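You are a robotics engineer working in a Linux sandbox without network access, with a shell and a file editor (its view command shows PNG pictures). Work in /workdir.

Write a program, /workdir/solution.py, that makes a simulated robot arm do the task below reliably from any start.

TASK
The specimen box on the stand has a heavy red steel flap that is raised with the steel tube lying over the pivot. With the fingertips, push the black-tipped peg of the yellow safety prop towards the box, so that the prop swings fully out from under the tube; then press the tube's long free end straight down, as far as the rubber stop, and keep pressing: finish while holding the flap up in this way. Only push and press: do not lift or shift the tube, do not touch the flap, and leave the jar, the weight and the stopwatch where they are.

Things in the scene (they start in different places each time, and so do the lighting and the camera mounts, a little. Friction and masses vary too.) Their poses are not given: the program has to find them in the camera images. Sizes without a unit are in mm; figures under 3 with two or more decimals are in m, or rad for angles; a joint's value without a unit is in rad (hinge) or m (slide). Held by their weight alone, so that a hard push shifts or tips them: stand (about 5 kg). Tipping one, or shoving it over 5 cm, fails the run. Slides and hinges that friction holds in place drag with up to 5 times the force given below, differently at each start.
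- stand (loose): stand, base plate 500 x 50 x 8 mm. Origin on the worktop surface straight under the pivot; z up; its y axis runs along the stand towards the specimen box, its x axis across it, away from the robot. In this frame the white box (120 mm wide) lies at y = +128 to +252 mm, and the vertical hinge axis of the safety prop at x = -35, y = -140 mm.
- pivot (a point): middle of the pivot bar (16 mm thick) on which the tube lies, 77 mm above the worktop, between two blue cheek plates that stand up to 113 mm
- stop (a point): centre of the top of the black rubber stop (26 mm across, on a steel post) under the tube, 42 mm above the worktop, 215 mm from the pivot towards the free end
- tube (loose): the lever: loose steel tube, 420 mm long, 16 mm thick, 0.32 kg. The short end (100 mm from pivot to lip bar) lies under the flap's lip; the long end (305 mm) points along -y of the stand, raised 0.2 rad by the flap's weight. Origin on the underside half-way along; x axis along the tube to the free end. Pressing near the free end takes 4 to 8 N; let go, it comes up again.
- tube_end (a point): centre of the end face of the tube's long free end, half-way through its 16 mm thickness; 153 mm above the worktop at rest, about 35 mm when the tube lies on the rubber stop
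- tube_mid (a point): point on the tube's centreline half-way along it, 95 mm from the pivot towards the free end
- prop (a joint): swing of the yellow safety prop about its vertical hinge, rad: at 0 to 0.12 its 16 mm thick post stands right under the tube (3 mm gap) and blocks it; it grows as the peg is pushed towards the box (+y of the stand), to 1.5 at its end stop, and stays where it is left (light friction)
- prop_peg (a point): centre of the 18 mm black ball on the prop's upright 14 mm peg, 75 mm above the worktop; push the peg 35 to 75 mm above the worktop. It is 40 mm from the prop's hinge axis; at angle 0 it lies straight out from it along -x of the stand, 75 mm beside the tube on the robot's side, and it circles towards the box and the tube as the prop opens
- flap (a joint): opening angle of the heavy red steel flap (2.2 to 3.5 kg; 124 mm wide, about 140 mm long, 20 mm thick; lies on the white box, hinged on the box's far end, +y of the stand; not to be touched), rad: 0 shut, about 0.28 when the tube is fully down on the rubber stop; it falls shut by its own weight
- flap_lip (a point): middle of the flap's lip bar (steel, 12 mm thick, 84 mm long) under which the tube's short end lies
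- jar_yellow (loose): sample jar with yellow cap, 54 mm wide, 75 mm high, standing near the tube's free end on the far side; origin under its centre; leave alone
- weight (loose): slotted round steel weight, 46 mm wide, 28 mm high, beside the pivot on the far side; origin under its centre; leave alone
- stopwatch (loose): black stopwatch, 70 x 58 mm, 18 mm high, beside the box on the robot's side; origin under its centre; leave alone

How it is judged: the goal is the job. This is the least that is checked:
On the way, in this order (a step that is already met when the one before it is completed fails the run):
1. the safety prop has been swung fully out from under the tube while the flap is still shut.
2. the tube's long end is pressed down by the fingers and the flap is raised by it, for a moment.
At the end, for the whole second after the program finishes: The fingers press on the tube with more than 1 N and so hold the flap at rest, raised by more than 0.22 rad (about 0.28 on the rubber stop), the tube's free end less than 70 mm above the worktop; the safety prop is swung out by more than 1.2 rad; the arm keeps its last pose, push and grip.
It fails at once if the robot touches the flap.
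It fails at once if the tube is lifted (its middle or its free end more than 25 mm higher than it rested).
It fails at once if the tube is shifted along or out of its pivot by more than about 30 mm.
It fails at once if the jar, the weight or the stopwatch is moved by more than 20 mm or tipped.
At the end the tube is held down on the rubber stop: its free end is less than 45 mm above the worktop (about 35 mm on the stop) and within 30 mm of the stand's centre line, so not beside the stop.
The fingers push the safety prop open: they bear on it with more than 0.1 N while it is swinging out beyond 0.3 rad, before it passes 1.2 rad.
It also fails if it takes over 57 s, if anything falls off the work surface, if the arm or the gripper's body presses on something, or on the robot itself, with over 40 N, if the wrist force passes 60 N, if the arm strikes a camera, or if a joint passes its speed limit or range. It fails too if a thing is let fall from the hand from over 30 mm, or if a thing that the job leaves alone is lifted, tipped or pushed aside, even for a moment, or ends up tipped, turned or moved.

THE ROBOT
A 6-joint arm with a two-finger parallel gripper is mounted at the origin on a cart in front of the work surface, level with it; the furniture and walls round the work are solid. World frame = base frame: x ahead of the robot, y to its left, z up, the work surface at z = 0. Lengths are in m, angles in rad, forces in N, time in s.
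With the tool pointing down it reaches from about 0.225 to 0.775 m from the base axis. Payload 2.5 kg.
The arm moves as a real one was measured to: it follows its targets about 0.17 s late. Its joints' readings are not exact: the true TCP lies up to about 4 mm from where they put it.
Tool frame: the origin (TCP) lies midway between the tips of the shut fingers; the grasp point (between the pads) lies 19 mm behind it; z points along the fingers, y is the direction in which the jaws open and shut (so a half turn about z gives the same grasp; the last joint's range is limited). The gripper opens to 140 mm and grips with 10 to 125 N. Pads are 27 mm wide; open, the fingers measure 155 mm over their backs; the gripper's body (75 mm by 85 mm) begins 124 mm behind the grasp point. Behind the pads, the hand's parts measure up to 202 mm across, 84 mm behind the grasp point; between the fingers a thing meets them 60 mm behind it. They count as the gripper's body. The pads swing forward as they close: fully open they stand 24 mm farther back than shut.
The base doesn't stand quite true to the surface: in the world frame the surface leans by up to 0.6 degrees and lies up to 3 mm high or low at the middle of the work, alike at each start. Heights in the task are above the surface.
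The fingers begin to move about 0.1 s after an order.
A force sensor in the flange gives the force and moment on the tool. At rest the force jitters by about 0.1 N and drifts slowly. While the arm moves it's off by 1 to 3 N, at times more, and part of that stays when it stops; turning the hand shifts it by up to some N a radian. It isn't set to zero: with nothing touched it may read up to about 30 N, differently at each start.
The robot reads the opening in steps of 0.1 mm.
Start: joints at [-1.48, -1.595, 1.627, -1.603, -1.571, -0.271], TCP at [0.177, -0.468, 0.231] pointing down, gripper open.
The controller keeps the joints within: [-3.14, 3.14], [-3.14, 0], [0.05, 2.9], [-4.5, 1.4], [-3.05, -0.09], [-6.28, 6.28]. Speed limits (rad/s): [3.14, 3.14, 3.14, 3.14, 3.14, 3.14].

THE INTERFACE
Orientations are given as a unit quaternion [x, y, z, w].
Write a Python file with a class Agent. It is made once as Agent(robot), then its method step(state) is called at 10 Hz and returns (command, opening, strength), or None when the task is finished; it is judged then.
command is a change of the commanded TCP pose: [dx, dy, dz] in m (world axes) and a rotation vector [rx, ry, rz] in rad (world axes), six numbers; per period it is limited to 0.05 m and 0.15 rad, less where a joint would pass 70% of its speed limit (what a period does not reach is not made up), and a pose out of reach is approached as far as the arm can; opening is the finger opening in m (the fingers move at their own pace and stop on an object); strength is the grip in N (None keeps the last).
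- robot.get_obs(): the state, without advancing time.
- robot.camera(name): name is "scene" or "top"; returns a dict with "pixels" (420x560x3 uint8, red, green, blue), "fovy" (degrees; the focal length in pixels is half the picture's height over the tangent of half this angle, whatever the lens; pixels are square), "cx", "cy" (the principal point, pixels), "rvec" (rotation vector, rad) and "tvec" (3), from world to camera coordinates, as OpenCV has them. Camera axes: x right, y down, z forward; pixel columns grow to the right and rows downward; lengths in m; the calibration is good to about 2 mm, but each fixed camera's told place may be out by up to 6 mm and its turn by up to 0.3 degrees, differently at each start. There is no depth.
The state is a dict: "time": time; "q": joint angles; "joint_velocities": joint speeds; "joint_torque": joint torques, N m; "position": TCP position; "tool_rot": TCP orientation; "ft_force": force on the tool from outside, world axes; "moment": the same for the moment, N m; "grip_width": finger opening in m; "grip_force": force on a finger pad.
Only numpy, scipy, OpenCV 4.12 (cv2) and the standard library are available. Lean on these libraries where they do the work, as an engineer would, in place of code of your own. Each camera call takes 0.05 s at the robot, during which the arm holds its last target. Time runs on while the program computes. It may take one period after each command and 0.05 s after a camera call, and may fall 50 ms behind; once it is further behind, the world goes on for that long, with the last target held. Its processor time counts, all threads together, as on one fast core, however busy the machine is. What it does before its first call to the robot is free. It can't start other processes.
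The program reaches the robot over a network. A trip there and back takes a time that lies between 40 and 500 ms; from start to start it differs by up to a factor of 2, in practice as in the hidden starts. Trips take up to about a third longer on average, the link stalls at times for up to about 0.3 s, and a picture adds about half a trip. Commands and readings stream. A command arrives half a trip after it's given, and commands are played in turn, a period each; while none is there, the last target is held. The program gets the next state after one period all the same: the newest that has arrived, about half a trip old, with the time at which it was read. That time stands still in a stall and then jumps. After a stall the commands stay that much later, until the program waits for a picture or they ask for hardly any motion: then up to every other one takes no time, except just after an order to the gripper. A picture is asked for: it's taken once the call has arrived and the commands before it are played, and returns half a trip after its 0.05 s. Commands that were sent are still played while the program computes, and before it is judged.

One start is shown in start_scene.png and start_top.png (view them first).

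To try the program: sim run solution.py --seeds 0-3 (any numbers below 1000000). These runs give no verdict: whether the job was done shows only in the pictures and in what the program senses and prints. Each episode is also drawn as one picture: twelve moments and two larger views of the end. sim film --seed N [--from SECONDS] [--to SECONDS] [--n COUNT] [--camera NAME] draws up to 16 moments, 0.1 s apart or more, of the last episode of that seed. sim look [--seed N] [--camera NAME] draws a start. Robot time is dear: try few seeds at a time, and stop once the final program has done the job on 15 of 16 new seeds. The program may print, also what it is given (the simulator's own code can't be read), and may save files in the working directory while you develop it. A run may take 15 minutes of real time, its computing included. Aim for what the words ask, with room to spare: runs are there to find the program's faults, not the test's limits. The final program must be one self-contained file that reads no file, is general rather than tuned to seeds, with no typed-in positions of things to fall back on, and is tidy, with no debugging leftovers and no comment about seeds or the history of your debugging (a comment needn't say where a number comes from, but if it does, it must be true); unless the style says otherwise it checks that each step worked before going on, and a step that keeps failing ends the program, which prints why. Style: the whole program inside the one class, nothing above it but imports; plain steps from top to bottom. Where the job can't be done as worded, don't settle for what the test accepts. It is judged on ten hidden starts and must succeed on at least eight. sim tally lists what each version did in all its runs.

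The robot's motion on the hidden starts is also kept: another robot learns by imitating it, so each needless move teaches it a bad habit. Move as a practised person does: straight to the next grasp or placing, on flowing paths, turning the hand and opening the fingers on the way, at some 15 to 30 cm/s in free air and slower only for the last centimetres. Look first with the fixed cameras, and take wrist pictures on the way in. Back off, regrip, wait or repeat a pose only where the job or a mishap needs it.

View /workdir/start_scene.png

View /workdir/start_top.png

```bash
cd /workdir; ls -la; sim --help; sim run --help; sim look --help; sim film --help; nproc
```

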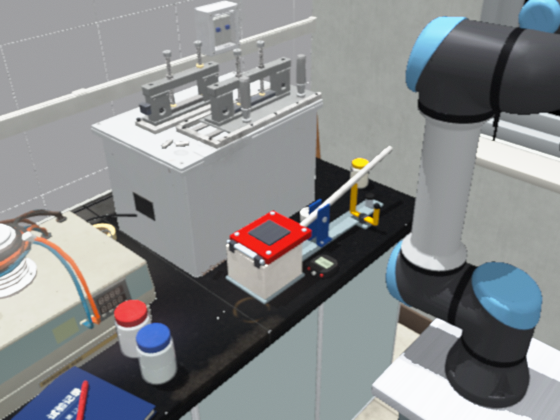

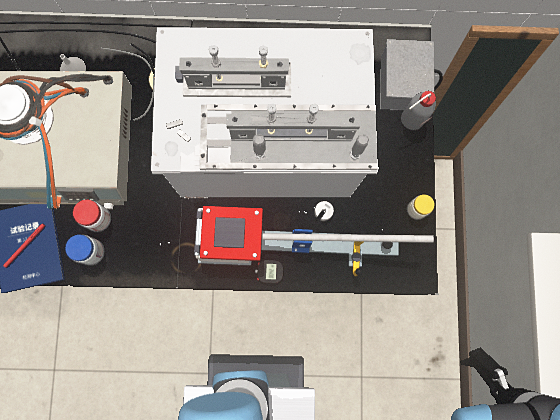

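```text
total 712
drwxr-xr-x  3 agent agent   4096 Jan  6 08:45 .
drwxr-xr-x 23 root  root    4096 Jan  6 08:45 ..
drwxr-xr-x  2 agent agent   4096 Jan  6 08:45 pics
-rw-r--r--  1 agent agent 311082 Jan  1  1970 start_scene.png
-rw-r--r--  1 agent agent 403537 Jan  1  1970 start_top.png
usage: sim [-h] {run,look,film,tally} ...

positional arguments:
  {run,look,film,tally}

options:
  -h, --help            show this help message and exit
usage: sim run [-h] [--seeds SEEDS] [--film] program

positional arguments:
  program

options:
  -h, --help     show this help message and exit
  --seeds SEEDS
  --film
usage: sim look [-h] [--seed SEED] [--camera CAMERA]

options:
  -h, --help       show this help message and exit
  --seed SEED
  --camera CAMERA
usage: sim film [-h] [--seed SEED] [--from START] [--to STOP] [--n N]
                [--camera CAMERA]

options:
  -h, --help       show this help message and exit
  --seed SEED
  --from START
  --to STOP
  --n N
  --camera CAMERA
4
```

```bash
cd /workdir; mkdir -p data; cat > grab.py <<'E'
import numpy as np, pickle, os, time
class Agent:
    def __init__(s, robot):
        s.r=robot
    def step(s, st):
        d={'st':st}
        for n in ('top','scene'):
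            d[n]=s.r.camera(n)
        d['st2']=s.r.get_obs()
        k=len(os.listdir('/workdir/data'))
        pickle.dump(d,open('/workdir/data/g%02d.pkl'%k,'wb'))
        print(k,st, d['st2']['time'],{n:{a:b for a,b in d[n].items() if a!='pixels'} for n in ('top','scene')})
        return None
E
sim run grab.py --seeds 0-7; ls data pics; sim tally
```

```text
seed 0: ran (1.73 s)
  peaks (forces smoothed over 0.04 s; joint_speed as a share of its limit): {'wrist_N': 0.02, 'joint_speed': 0.0}
  printed:
    3 {'time': 0.0, 'q': array([-1.480296, -1.5945  ,  1.6272  , -1.6035  , -1.5708  , -0.271308]), 'joint_velocities': array([ 2.87741201e-04, -2.35479311e-04, -1.08248485e-03,  7.75717247e-05,
           -4.88018216e-04,  5.54006578e-06]), 'joint_torque': array([ 8.20208541e-02, -2.25306786e+01, -2.37084615e+01, -2.68641427e+00,
           -7.92988919e-03,  1.59392475e-02]), 'position': array([ 0.17698657, -0.46763683,  0.23119886]), 'tool_rot': array([ 8.22789786e-01, -5.68345817e-01, -2.34490531e-07,  2.58674159e-06]), 'ft_force': array([ 3.23529288,  5.62669748, -9.38698347]), 'moment': array([ 0.18477929, -0.0227374 ,  0.05134789]), 'grip_force': 0.0, 'grip_width': 0.14003000000000002} 0.3833 {'top': {'fovy': 40.99102056560519, 'cx': 279.45065061800886, 'cy': 209.6387300125356, 'rvec': array([ 2.14495721, -2.13942462,  0.1620438 ]), 'tvec': array([-0.04489326,  0.57604635,  1.3389638 ])}, 'scene': {'fovy': 40.17260597943355, 'cx': 282.96948557328477, 'cy': 200.68003991227596, 'rvec': array([ 0.86452355, -2.3357417 ,  1.25109318]), 'tvec': array([0.3521169 , 0.30453918, 1.08421365])}}
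seed 1: ran (1.61 s)
  peaks (forces smoothed over 0.04 s; joint_speed as a share of its limit): {'wrist_N': 0.02, 'joint_speed': 0.0}
  printed:
    0 {'time': 0.0, 'q': array([-1.480296, -1.5945  ,  1.6272  , -1.6035  , -1.5708  , -0.271296]), 'joint_velocities': array([-0.00025258,  0.00014541, -0.00096724,  0.00037024,  0.00101552,
            0.0006873 ]), 'joint_torque': array([  0.09070139, -22.58316971, -23.68864951,  -2.68046959,
             0.03630417,   0.03720418]), 'position': array([ 0.17698657, -0.46763683,  0.23119886]), 'tool_rot': array([ 8.22786376e-01, -5.68350754e-01, -2.34475011e-07,  2.58674300e-06]), 'ft_force': array([ 0.67448199, -5.78585158, -2.43194005]), 'moment': array([0.0230206 , 0.00752296, 0.00901818]), 'grip_force': 0.0, 'grip_width': 0.14003000000000002} 0.2583 {'top': {'fovy': 40.99102056560519, 'cx': 279.45065061800886, 'cy': 209.6387300125356, 'rvec': array([ 2.13634589, -2.17742609,  0.14032282]), 'tvec': array([-0.05050118,  0.5432979 ,  1.34800878])}, 'scene': {'fovy': 40.17260597943355, 'cx': 282.96948557328477, 'cy': 200.68003991227596, 'rvec': array([ 0.9198219 , -2.31277493,  1.24860302]), 'tvec': array([0.38973265, 0.31784173, 1.07950997])}}
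seed 2: ran (1.73 s)
  peaks (forces smoothed over 0.04 s; joint_speed as a share of its limit): {'wrist_N': 0.02, 'joint_speed': 0.0}
  printed:
    1 {'time': 0.0, 'q': array([-1.480296, -1.5945  ,  1.6272  , -1.6035  , -1.5708  , -0.271296]), 'joint_velocities': array([-0.00035001, -0.00034243,  0.00019685,  0.00068467,  0.00063692,
           -0.00056899]), 'joint_torque': array([ 8.21646561e-02, -2.26184548e+01, -2.37100258e+01, -2.68721227e+00,
           -4.29767938e-03, -2.89071380e-02]), 'position': array([ 0.17698657, -0.46763683,  0.23119886]), 'tool_rot': array([ 8.22786376e-01, -5.68350754e-01, -2.34475011e-07,  2.58674300e-06]), 'ft_force': array([-0.24718302, -1.8580106 , -8.16789626]), 'moment': array([ 0.04748007, -0.12077617,  0.0277684 ]), 'grip_force': 0.0, 'grip_width': 0.14003000000000002} 0.4 {'top': {'fovy': 40.99102056560519, 'cx': 279.45065061800886, 'cy': 209.6387300125356, 'rvec': array([ 2.10904918, -2.17309384,  0.14996389]), 'tvec': array([-0.03854864,  0.56188598,  1.36780942])}, 'scene': {'fovy': 40.17260597943355, 'cx': 282.96948557328477, 'cy': 200.68003991227596, 'rvec': array([ 0.91795052, -2.32341581,  1.25218512]), 'tvec': array([0.35080667, 0.31860327, 1.08821193])}}
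seed 3: ran (1.62 s)
  peaks (forces smoothed over 0.04 s; joint_speed as a share of its limit): {'wrist_N': 0.02, 'joint_speed': 0.0}
  printed:
    2 {'time': 0.0, 'q': array([-1.480296, -1.5945  ,  1.6272  , -1.6035  , -1.5708  , -0.271296]), 'joint_velocities': array([-4.78690337e-04,  3.98064634e-04, -2.14516309e-04,  8.40207268e-04,
            9.12695799e-06, -3.85500125e-04]), 'joint_torque': array([ 4.86613336e-02, -2.26777373e+01, -2.37190439e+01, -2.64230316e+00,
            1.45917920e-02, -5.81301726e-03]), 'position': array([ 0.17698657, -0.46763683,  0.23119886]), 'tool_rot': array([ 8.22786376e-01, -5.68350754e-01, -2.34475011e-07,  2.58674300e-06]), 'ft_force': array([2.78405881, 0.27309826, 0.81528253]), 'moment': array([-0.01276021, -0.03505495,  0.0303823 ]), 'grip_force': 0.0, 'grip_width': 0.14003000000000002} 0.2917 {'top': {'fovy': 40.99102056560519, 'cx': 279.45065061800886, 'cy': 209.6387300125356, 'rvec': array([ 2.13504034, -2.16276094,  0.13797027]), 'tvec': array([-0.0487052 ,  0.55760223,  1.36787646])}, 'scene': {'fovy': 40.17260597943355, 'cx': 282.96948557328477, 'cy': 200.68003991227596, 'rvec': array([ 0.94947695, -2.31116733,  1.26481575]), 'tvec': array([0.36191754, 0.33614365, 1.08898221])}}
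seed 4: ran (1.61 s)
  peaks (forces smoothed over 0.04 s; joint_speed as a share of its limit): {'wrist_N': 0.02, 'joint_speed': 0.0}
  printed:
    4 {'time': 0.0, 'q': array([-1.480296, -1.5945  ,  1.6272  , -1.6035  , -1.5708  , -0.271296]), 'joint_velocities': array([-1.88372921e-04,  1.92694527e-04, -5.22267956e-04,  5.39928794e-05,
           -1.97147792e-04,  1.91400813e-04]), 'joint_torque': array([ 7.51836648e-02, -2.26495134e+01, -2.37192232e+01, -2.67133810e+00,
           -4.00965246e-02, -2.19775820e-02]), 'position': array([ 0.17698657, -0.46763683,  0.23119886]), 'tool_rot': array([ 8.22786376e-01, -5.68350754e-01, -2.34475011e-07,  2.58674300e-06]), 'ft_force': array([-7.25130486, -0.86510088, -2.04475632]), 'moment': array([-0.03759771,  0.19719489,  0.06947861]), 'grip_force': 0.0, 'grip_width': 0.14003000000000002} 0.2667 {'top': {'fovy': 40.99102056560519, 'cx': 279.45065061800886, 'cy': 209.6387300125356, 'rvec': array([ 2.1081399 , -2.17784612,  0.16913512]), 'tvec': array([-0.0470056 ,  0.58109969,  1.32934827])}, 'scene': {'fovy': 40.17260597943355, 'cx': 282.96948557328477, 'cy': 200.68003991227596, 'rvec': array([ 0.92198939, -2.33089516,  1.25184044]), 'tvec': array([0.37122732, 0.32443614, 1.10496786])}}
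seed 5: ran (1.82 s)
  peaks (forces smoothed over 0.04 s; joint_speed as a share of its limit): {'wrist_N': 0.02, 'joint_speed': 0.0}
  printed:
    6 {'time': 0.0, 'q': array([-1.480296, -1.5945  ,  1.6272  , -1.6035  , -1.5708  , -0.271296]), 'joint_velocities': array([ 1.09337281e-04,  8.32287229e-04, -6.80952022e-04, -2.94617318e-04,
            4.04293128e-04, -6.74500797e-06]), 'joint_torque': array([ 7.91431548e-02, -2.27228790e+01, -2.37593173e+01, -2.65288818e+00,
           -5.08402252e-02,  1.85636440e-02]), 'position': array([ 0.17698657, -0.46763683,  0.23119886]), 'tool_rot': array([ 8.22786376e-01, -5.68350754e-01, -2.34475011e-07,  2.58674300e-06]), 'ft_force': array([ 1.04149899, -6.52858758, -1.36551408]), 'moment': array([-0.46188499, -0.03828039, -0.1836551 ]), 'grip_force': 0.0, 'grip_width': 0.14003000000000002} 0.4833 {'top': {'fovy': 40.99102056560519, 'cx': 279.45065061800886, 'cy': 209.6387300125356, 'rvec': array([ 2.11717953, -2.15956825,  0.17055324]), 'tvec': array([-0.04797103,  0.56749618,  1.360141  ])}, 'scene': {'fovy': 40.17260597943355, 'cx': 282.96948557328477, 'cy': 200.68003991227596, 'rvec': array([ 0.90360157, -2.29278301,  1.27215816]), 'tvec': array([0.39154614, 0.33445784, 1.0815878 ])}}
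seed 6: ran (1.61 s)
  peaks (forces smoothed over 0.04 s; joint_speed as a share of its limit): {'wrist_N': 0.02, 'joint_speed': 0.0}
  printed:
    5 {'time': 0.0, 'q': array([-1.480296, -1.5945  ,  1.6272  , -1.6035  , -1.5708  , -0.271296]), 'joint_velocities': array([-5.25370215e-04,  6.81325418e-04, -2.42462626e-04, -7.70059331e-06,
           -8.68354312e-05,  2.49692358e-04]), 'joint_torque': array([ 6.27362446e-02, -2.26537383e+01, -2.37126743e+01, -2.63382546e+00,
            3.40119868e-02,  1.78270093e-02]), 'position': array([ 0.17698657, -0.46763683,  0.23119886]), 'tool_rot': array([ 8.22786376e-01, -5.68350754e-01, -2.34475011e-07,  2.58674300e-06]), 'ft_force': array([-2.69288078,  7.67546917,  0.80551399]), 'moment': array([ 0.2355854 ,  0.09695639, -0.22697457]), 'grip_force': 0.0, 'grip_width': 0.14003000000000002} 0.275 {'top': {'fovy': 40.99102056560519, 'cx': 279.45065061800886, 'cy': 209.6387300125356, 'rvec': array([ 2.16885284, -2.11872497,  0.14852442]), 'tvec': array([-0.07816481,  0.55196355,  1.36886363])}, 'scene': {'fovy': 40.17260597943355, 'cx': 282.96948557328477, 'cy': 200.68003991227596, 'rvec': array([ 0.87954365, -2.3243252 ,  1.25220381]), 'tvec': array([0.39126875, 0.32781547, 1.10069763])}}
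seed 7: ran (1.67 s)
  peaks (forces smoothed over 0.04 s; joint_speed as a share of its limit): {'wrist_N': 0.02, 'joint_speed': 0.0}
  printed:
    7 {'time': 0.0, 'q': array([-1.480296, -1.5945  ,  1.6272  , -1.6035  , -1.5708  , -0.271296]), 'joint_velocities': array([-4.14551211e-04,  3.71874512e-05, -2.58740787e-04,  4.73127482e-04,
            8.11366526e-04, -4.46108077e-04]), 'joint_torque': array([  0.07414426, -22.60860674, -23.74511947,  -2.59565034,
            -0.03496984,  -0.05574108]), 'position': array([ 0.17698657, -0.46763683,  0.23119886]), 'tool_rot': array([ 8.22786376e-01, -5.68350754e-01, -2.34475011e-07,  2.58674300e-06]), 'ft_force': array([ 1.6501317 , -5.3553993 ,  0.52264966]), 'moment': array([-0.11527158, -0.04797125, -0.06199999]), 'grip_force': 0.0, 'grip_width': 0.14003000000000002} 0.325 {'top': {'fovy': 40.99102056560519, 'cx': 279.45065061800886, 'cy': 209.6387300125356, 'rvec': array([ 2.14729765, -2.17759603,  0.1715498 ]), 'tvec': array([-0.0724099 ,  0.55414209,  1.33918759])}, 'scene': {'fovy': 40.17260597943355, 'cx': 282.96948557328477, 'cy': 200.68003991227596, 'rvec': array([ 0.89836578, -2.29252708,  1.27588139]), 'tvec': array([0.36027109, 0.33382771, 1.07851001])}}
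8 run
data:
g00.pkl
g01.pkl
g02.pkl
g03.pkl
g04.pkl
g05.pkl
g06.pkl
g07.pkl

pics:
version 1, grab.py: 8 runs, on seeds 0-7; peak wrist force 0 N, highest fall 0 mm, largest shift of a thing to be left alone 0 mm
The program as it stands hasn't run.
```

```bash
cd /workdir; cat > v.py <<'E'
import pickle,cv2,numpy as np
T=[];S=[]
for k in range(8):
    d=pickle.load(open('data/g%02d.pkl'%k,'rb'))
    T.append(cv2.resize(d['top']['pixels'][170:310,170:470,::-1],None,fx=3,fy=3,interpolation=cv2.INTER_CUBIC))
    S.append(cv2.resize(d['scene']['pixels'][120:320,200:440,::-1],None,fx=2,fy=2,interpolation=cv2.INTER_CUBIC))
    for n in ('top','scene'):
        R=cv2.Rodrigues(d[n]['rvec'])[0];print(n,-R.T@d[n]['tvec'])
cv2.imwrite('t.png',np.vstack([np.hstack(T[i:i+2]) for i in range(0,8,2)]))
cv2.imwrite('s.png',np.vstack([np.hstack(S[i:i+4]) for i in range(0,8,4)]))
d=pickle.load(open('data/g00.pkl','rb'))
cv2.imwrite('a.png',np.vstack([cv2.resize(d['top']['pixels'][180:310,260:460,::-1],None,fx=7,fy=7,interpolation=cv2.INTER_CUBIC),cv2.resize(d['scene']['pixels'][130:290,220:420,::-1],None,fx=7,fy=7,interpolation=cv2.INTER_CUBIC)]))
E
python3 v.py
```

View /workdir/t.png

View /workdir/s.png

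View /workdir/a.png

```text
top [ 0.36693026 -0.05535121  1.40611133]
scene [-0.22113358  0.79539163  0.8583174 ]
top [ 0.35333737 -0.06295275  1.43502408]
scene [-0.24194182  0.77669098  0.86428806]
top [ 0.36856373 -0.06336523  1.42986856]
scene [-0.23236891  0.78835577  0.86853841]
top [ 0.36717507 -0.0446726   1.41062245]
scene [-0.23731712  0.77701387  0.85567499]
top [ 0.36910437 -0.0571354   1.40269409]
scene [-0.2258271   0.79913487  0.88000459]
top [ 0.35144826 -0.07575691  1.4336339 ]
scene [-0.21947224  0.80481902  0.8810152 ]
top [ 0.3436642  -0.05703098  1.43282206]
scene [-0.23040834  0.80467022  0.85698333]
top [ 0.36823492 -0.04641688  1.40285015]
scene [-0.25126156  0.78369027  0.85271169]
```

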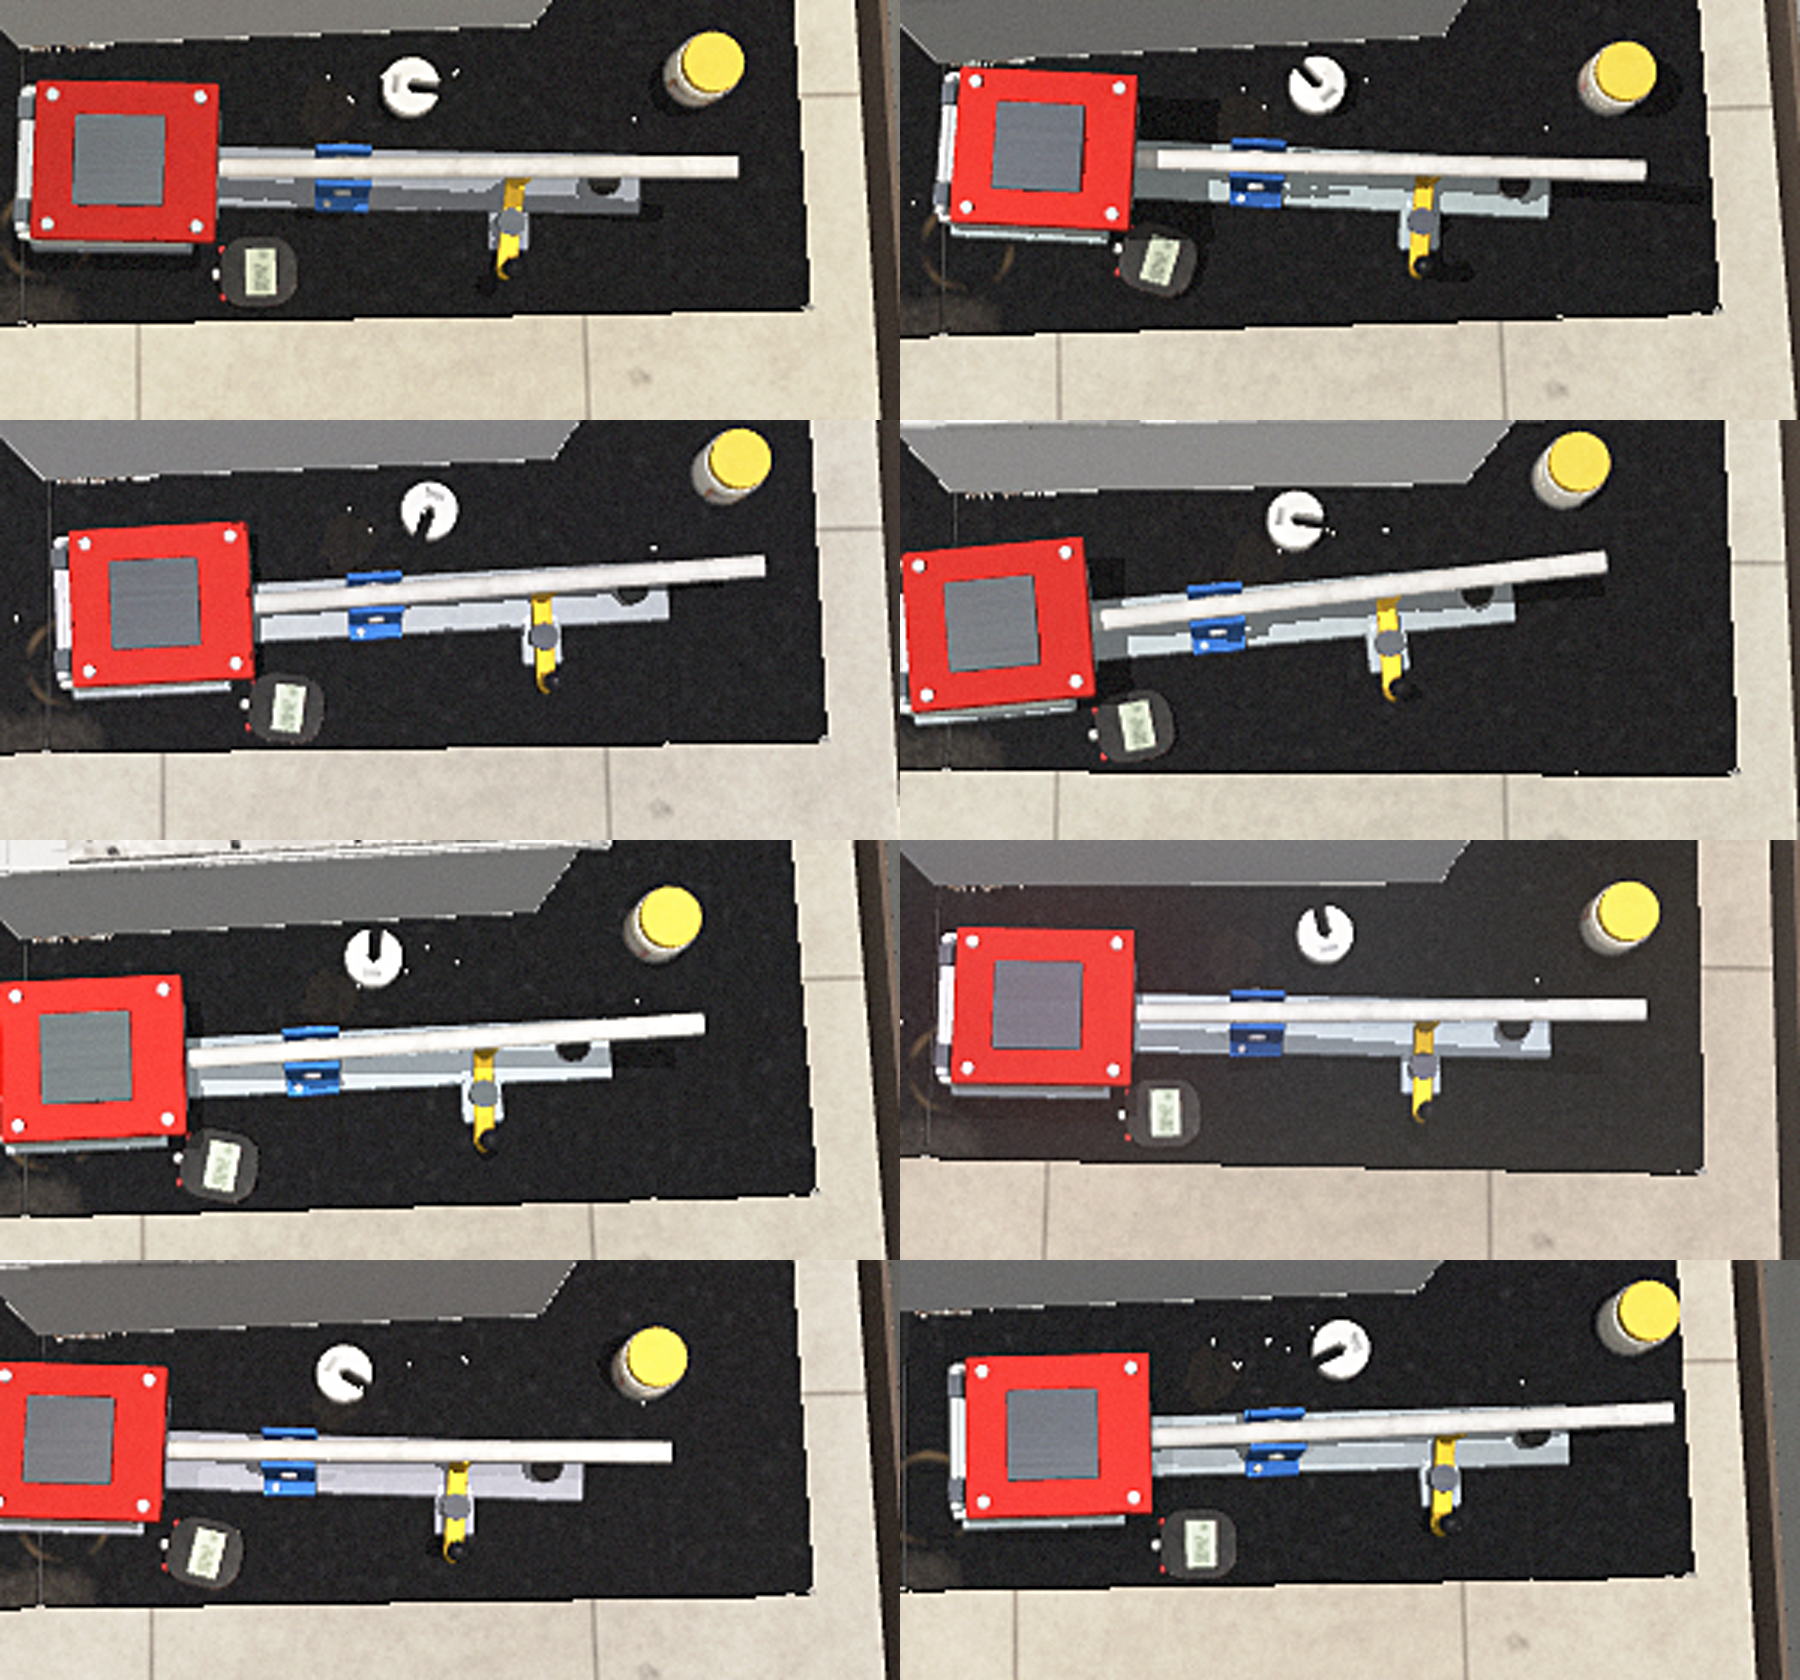

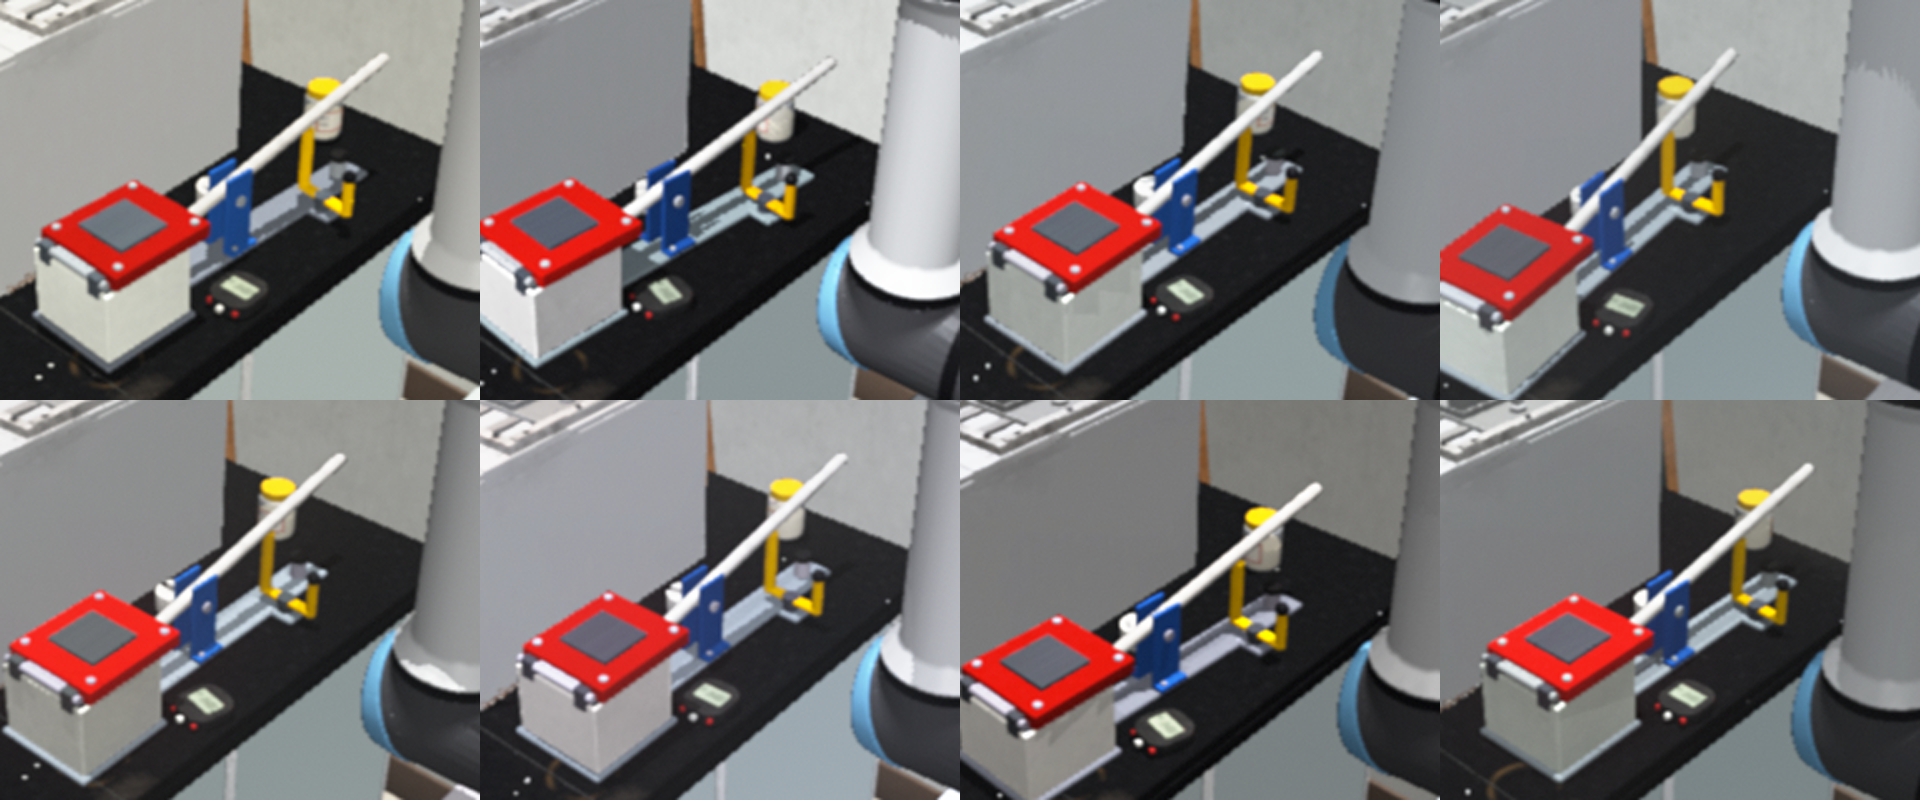

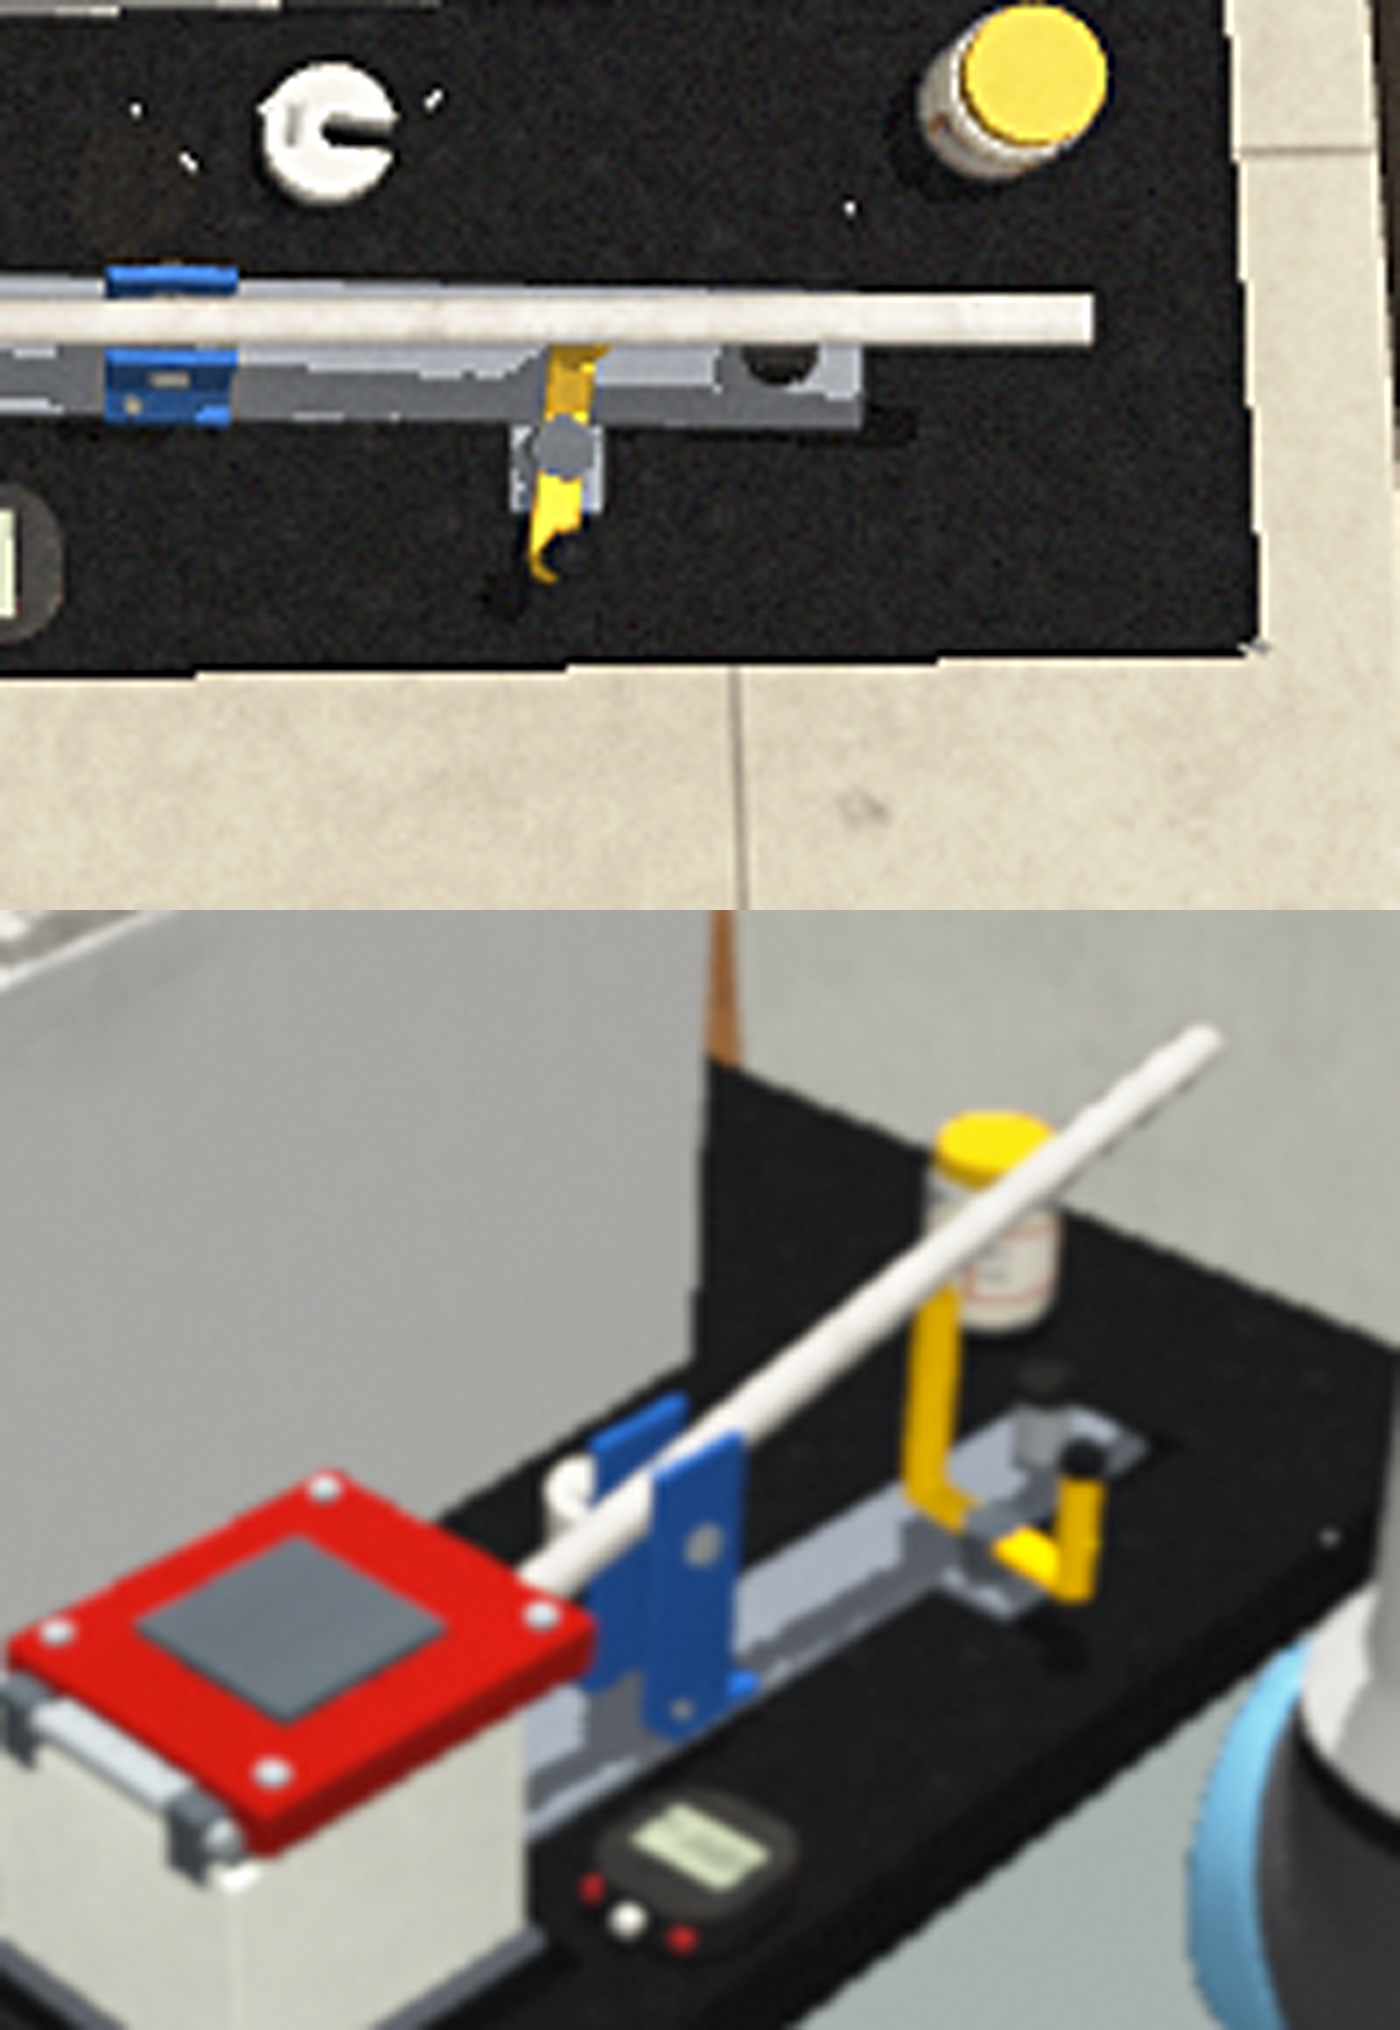

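```bash
cd /workdir; cat > m.py <<'E'
import pickle,cv2,numpy as np
np.set_printoptions(precision=1,suppress=True,linewidth=160)
def cam(c):
    f=210/np.tan(np.radians(c['fovy'])/2);K=np.array([[f,0,c['cx']],[0,f,c['cy']],[0,0,1]]);R=cv2.Rodrigues(c['rvec'])[0]
    return K,R,c['tvec']
def back(c,uv,z):
    K,R,t=cam(c);o=-R.T@t;d=R.T@np.linalg.solve(K,[*uv,1]);return o+d*(z-o[2])/d[2]
def screws(c):
    im=c['pixels'].astype(float);red=im[...,0]-im[...,1:].max(2)
    m=((red>70)&(im[...,1]<.45*im[...,0])).astype(np.uint8)
    n,l,s,ce=cv2.connectedComponentsWithStats(m);k=1+np.argmax(s[1:,4])
    hull=cv2.convexHull(cv2.findNonZero((l==k).astype(np.uint8)));h=np.zeros_like(m);cv2.fillConvexPoly(h,hull,1);h=cv2.erode(h,np.ones((3,3)))
    w=((im[...,1]>120)&(h>0)).astype(np.uint8)
    n,l2,s2,c2=cv2.connectedComponentsWithStats(((h>0)&(m==0)).astype(np.uint8))
    return s[k,4],[(s2[i,4],c2[i]) for i in range(1,n)]
for k in range(8):
    d=pickle.load(open('data/g%02d.pkl'%k,'rb'))
    for n in ('top','scene'):
        a,S=screws(d[n]);print(k,n,a,[(int(s),(back(d[n],p,.1)*1e3)[:2]) for s,p in S if s>3])
d=pickle.load(open('data/g00.pkl','rb'))
cv2.imwrite('a.png',cv2.resize(d['top']['pixels'][330:420,440:560,::-1],None,fx=7,fy=7,interpolation=cv2.INTER_CUBIC))
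E
python3 m.py | sed 's/array//g'
```

```text
0 top 2248 [(20, ([558.3, 155.8])), (17, ([554.2,  40.1])), (935, ([505.9, 104.3])), (17, ([457.2, 159.6])), (20, ([452.9,  44.1]))]
0 scene 1682 [(7, ([569.2,  22.2])), (649, ([525.6,  82.9])), (20, ([472.6,  21.8])), (14, ([577.3, 134.5])), (45, ([502.3, 158.2])), (21, ([477.3, 138.1]))]
1 top 2173 [(15, ([590.1, 147.5])), (16, ([580.4,  32.6])), (875, ([535.1,  97.7])), (14, ([488.5, 155.8])), (19, ([479.4,  40.2]))]
1 scene 1769 [(9, ([580.3,  26.1])), (613, ([538.1,  89.2])), (14, ([591.9, 139.1])), (18, ([482.7,  30.6])), (31, ([523.6, 164.2])), (19, ([492.3, 146.6]))]
2 top 2217 [(17, ([552.9,  23.1])), (17, ([548.1, 139.5])), (882, ([499.8,  83.2])), (16, ([451.4,  19.1])), (15, ([446.7, 134.8])), (7, ([438.8,  14.7]))]
2 scene 1725 [(8, ([572.2,   8.6])), (629, ([521.1,  67.8])), (17, ([472.6,   2.5])), (14, ([569.2, 124.6])), (47, ([493.9, 142.7])), (20, ([467.8, 119.7]))]
3 top 2274 [(19, ([557.2,  85.3])), (19, ([546.6, 200.5])), (925, ([501. , 142.3])), (16, ([456.3,  75.9])), (18, ([445.5, 191.2]))]
3 scene 1808 [(6, ([557.3,  68.9])), (715, ([505.2, 122.3])), (21, ([460. ,  55.3])), (17, ([549.9, 180.7])), (51, ([475.8, 194.9])), (21, ([449.6, 170.4]))]
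4 top 2312 [(16, ([552. ,  65.2])), (15, ([550.2, 180.1])), (918, ([500.9, 125.8])), (18, ([450.9,  63.5])), (16, ([449.1, 178.8]))]
4 scene 1823 [(11, ([572.6,  46.2])), (647, ([522.2, 105.9])), (17, ([472.3,  41.6])), (14, ([571.1, 162.2])), (40, ([494.4, 180.9])), (18, ([470.2, 158.8]))]
5 top 2155 [(15, ([555.3, 141. ])), (18, ([556.2,  25.3])), (888, ([505.5,  86.5])), (17, ([453.6, 140.2])), (17, ([455.2,  24.6]))]
5 scene 1665 [(6, ([577.9,   7.5])), (631, ([529.3,  68.1])), (21, ([478.6,   4.8])), (15, ([579. , 123.5])), (43, ([504.6, 143.6])), (21, ([478. , 121.2]))]
6 top 2168 [(16, ([566.8, 200.3])), (15, ([561. ,  85.8])), (866, ([513.8, 149.7])), (17, ([465.5, 206.2])), (16, ([460.2,  90.5]))]
6 scene 1810 [(9, ([583.3,  67.9])), (653, ([536.6, 131.6])), (18, ([482.4,  70.5])), (16, ([588.8, 184.2])), (17, ([503.7, 206.9])), (21, ([488.4, 187.5]))]
7 top 2327 [(17, ([555.8,  -1.6])), (17, ([554.2, 113.8])), (914, ([504.2,  59.5])), (18, ([454.2,  -3.2])), (17, ([452.7, 112.4]))]
7 scene 1683 [(9, ([561.4, -17.3])), (580, ([511.2,  43.9])), (17, ([460.5, -19.2])), (15, ([561.4,  98.7])), (34, ([480.6, 118.8])), (19, ([460.8,  96.4]))]
```

```bash
cd /workdir; cat > m2.py <<'E'
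exec(open('m.py').read().split('for k in range(8)')[0])
def ortho(c,z,x0,x1,y0,y1):
    K,R,t=cam(c);X,Y=np.meshgrid(np.arange(x1,x0,-.001),np.arange(y1,y0,-.001),indexing='ij')
    P=np.stack([X,Y,X*0+z],-1)@R.T+t;u=P@K.T;u=(u[...,:2]/u[...,2:]).astype(np.float32)
    return cv2.remap(c['pixels'],u,None,cv2.INTER_CUBIC)
D=[pickle.load(open('data/g%02d.pkl'%k,'rb')) for k in range(8)]
O={n:[ortho(d[n],0,.33,.72,-.5,.45) for d in D] for n in ('top','scene')}
cv2.imwrite('a.png',np.vstack([np.hstack([O['top'][i],O['scene'][i]]) for i in (0,1,3,6)])[...,::-1])
for n in O:
  for i in range(8):
    g=O[n][i].astype(float).mean(2)
    out=[]
    for c in (150,400,650):
        p=g[300:,c-10:c+10].mean(1);dp=np.diff(p);j=np.argmax(dp[20:])+20;out.append(720-300-j)
    p=g[250:280,880:].mean(0);out.append(450-880-np.argmax(np.diff(p)))
    print(n,i,out)
E
python3 m2.py
```

View /workdir/a.png

```text
top 0 [np.int64(382), np.int64(382), np.int64(379), np.int64(-457)]
top 1 [np.int64(388), np.int64(389), np.int64(389), np.int64(-464)]
top 2 [np.int64(384), np.int64(383), np.int64(385), np.int64(-472)]
top 3 [np.int64(389), np.int64(387), np.int64(388), np.int64(-465)]
top 4 [np.int64(382), np.int64(379), np.int64(378), np.int64(-462)]
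top 5 [np.int64(384), np.int64(383), np.int64(384), np.int64(-469)]
top 6 [np.int64(384), np.int64(383), np.int64(382), np.int64(-464)]
top 7 [np.int64(385), np.int64(386), np.int64(387), np.int64(-465)]
scene 0 [np.int64(359), np.int64(358), np.int64(358), np.int64(-447)]
scene 1 [np.int64(352), np.int64(351), np.int64(350), np.int64(-437)]
scene 2 [np.int64(361), np.int64(362), np.int64(362), np.int64(-462)]
scene 3 [np.int64(350), np.int64(348), np.int64(346), np.int64(-453)]
scene 4 [np.int64(357), np.int64(358), np.int64(358), np.int64(-459)]
scene 5 [np.int64(365), np.int64(366), np.int64(366), np.int64(-460)]
scene 6 [np.int64(362), np.int64(363), np.int64(364), np.int64(-461)]
scene 7 [np.int64(350), np.int64(349), np.int64(349), np.int64(-452)]
```

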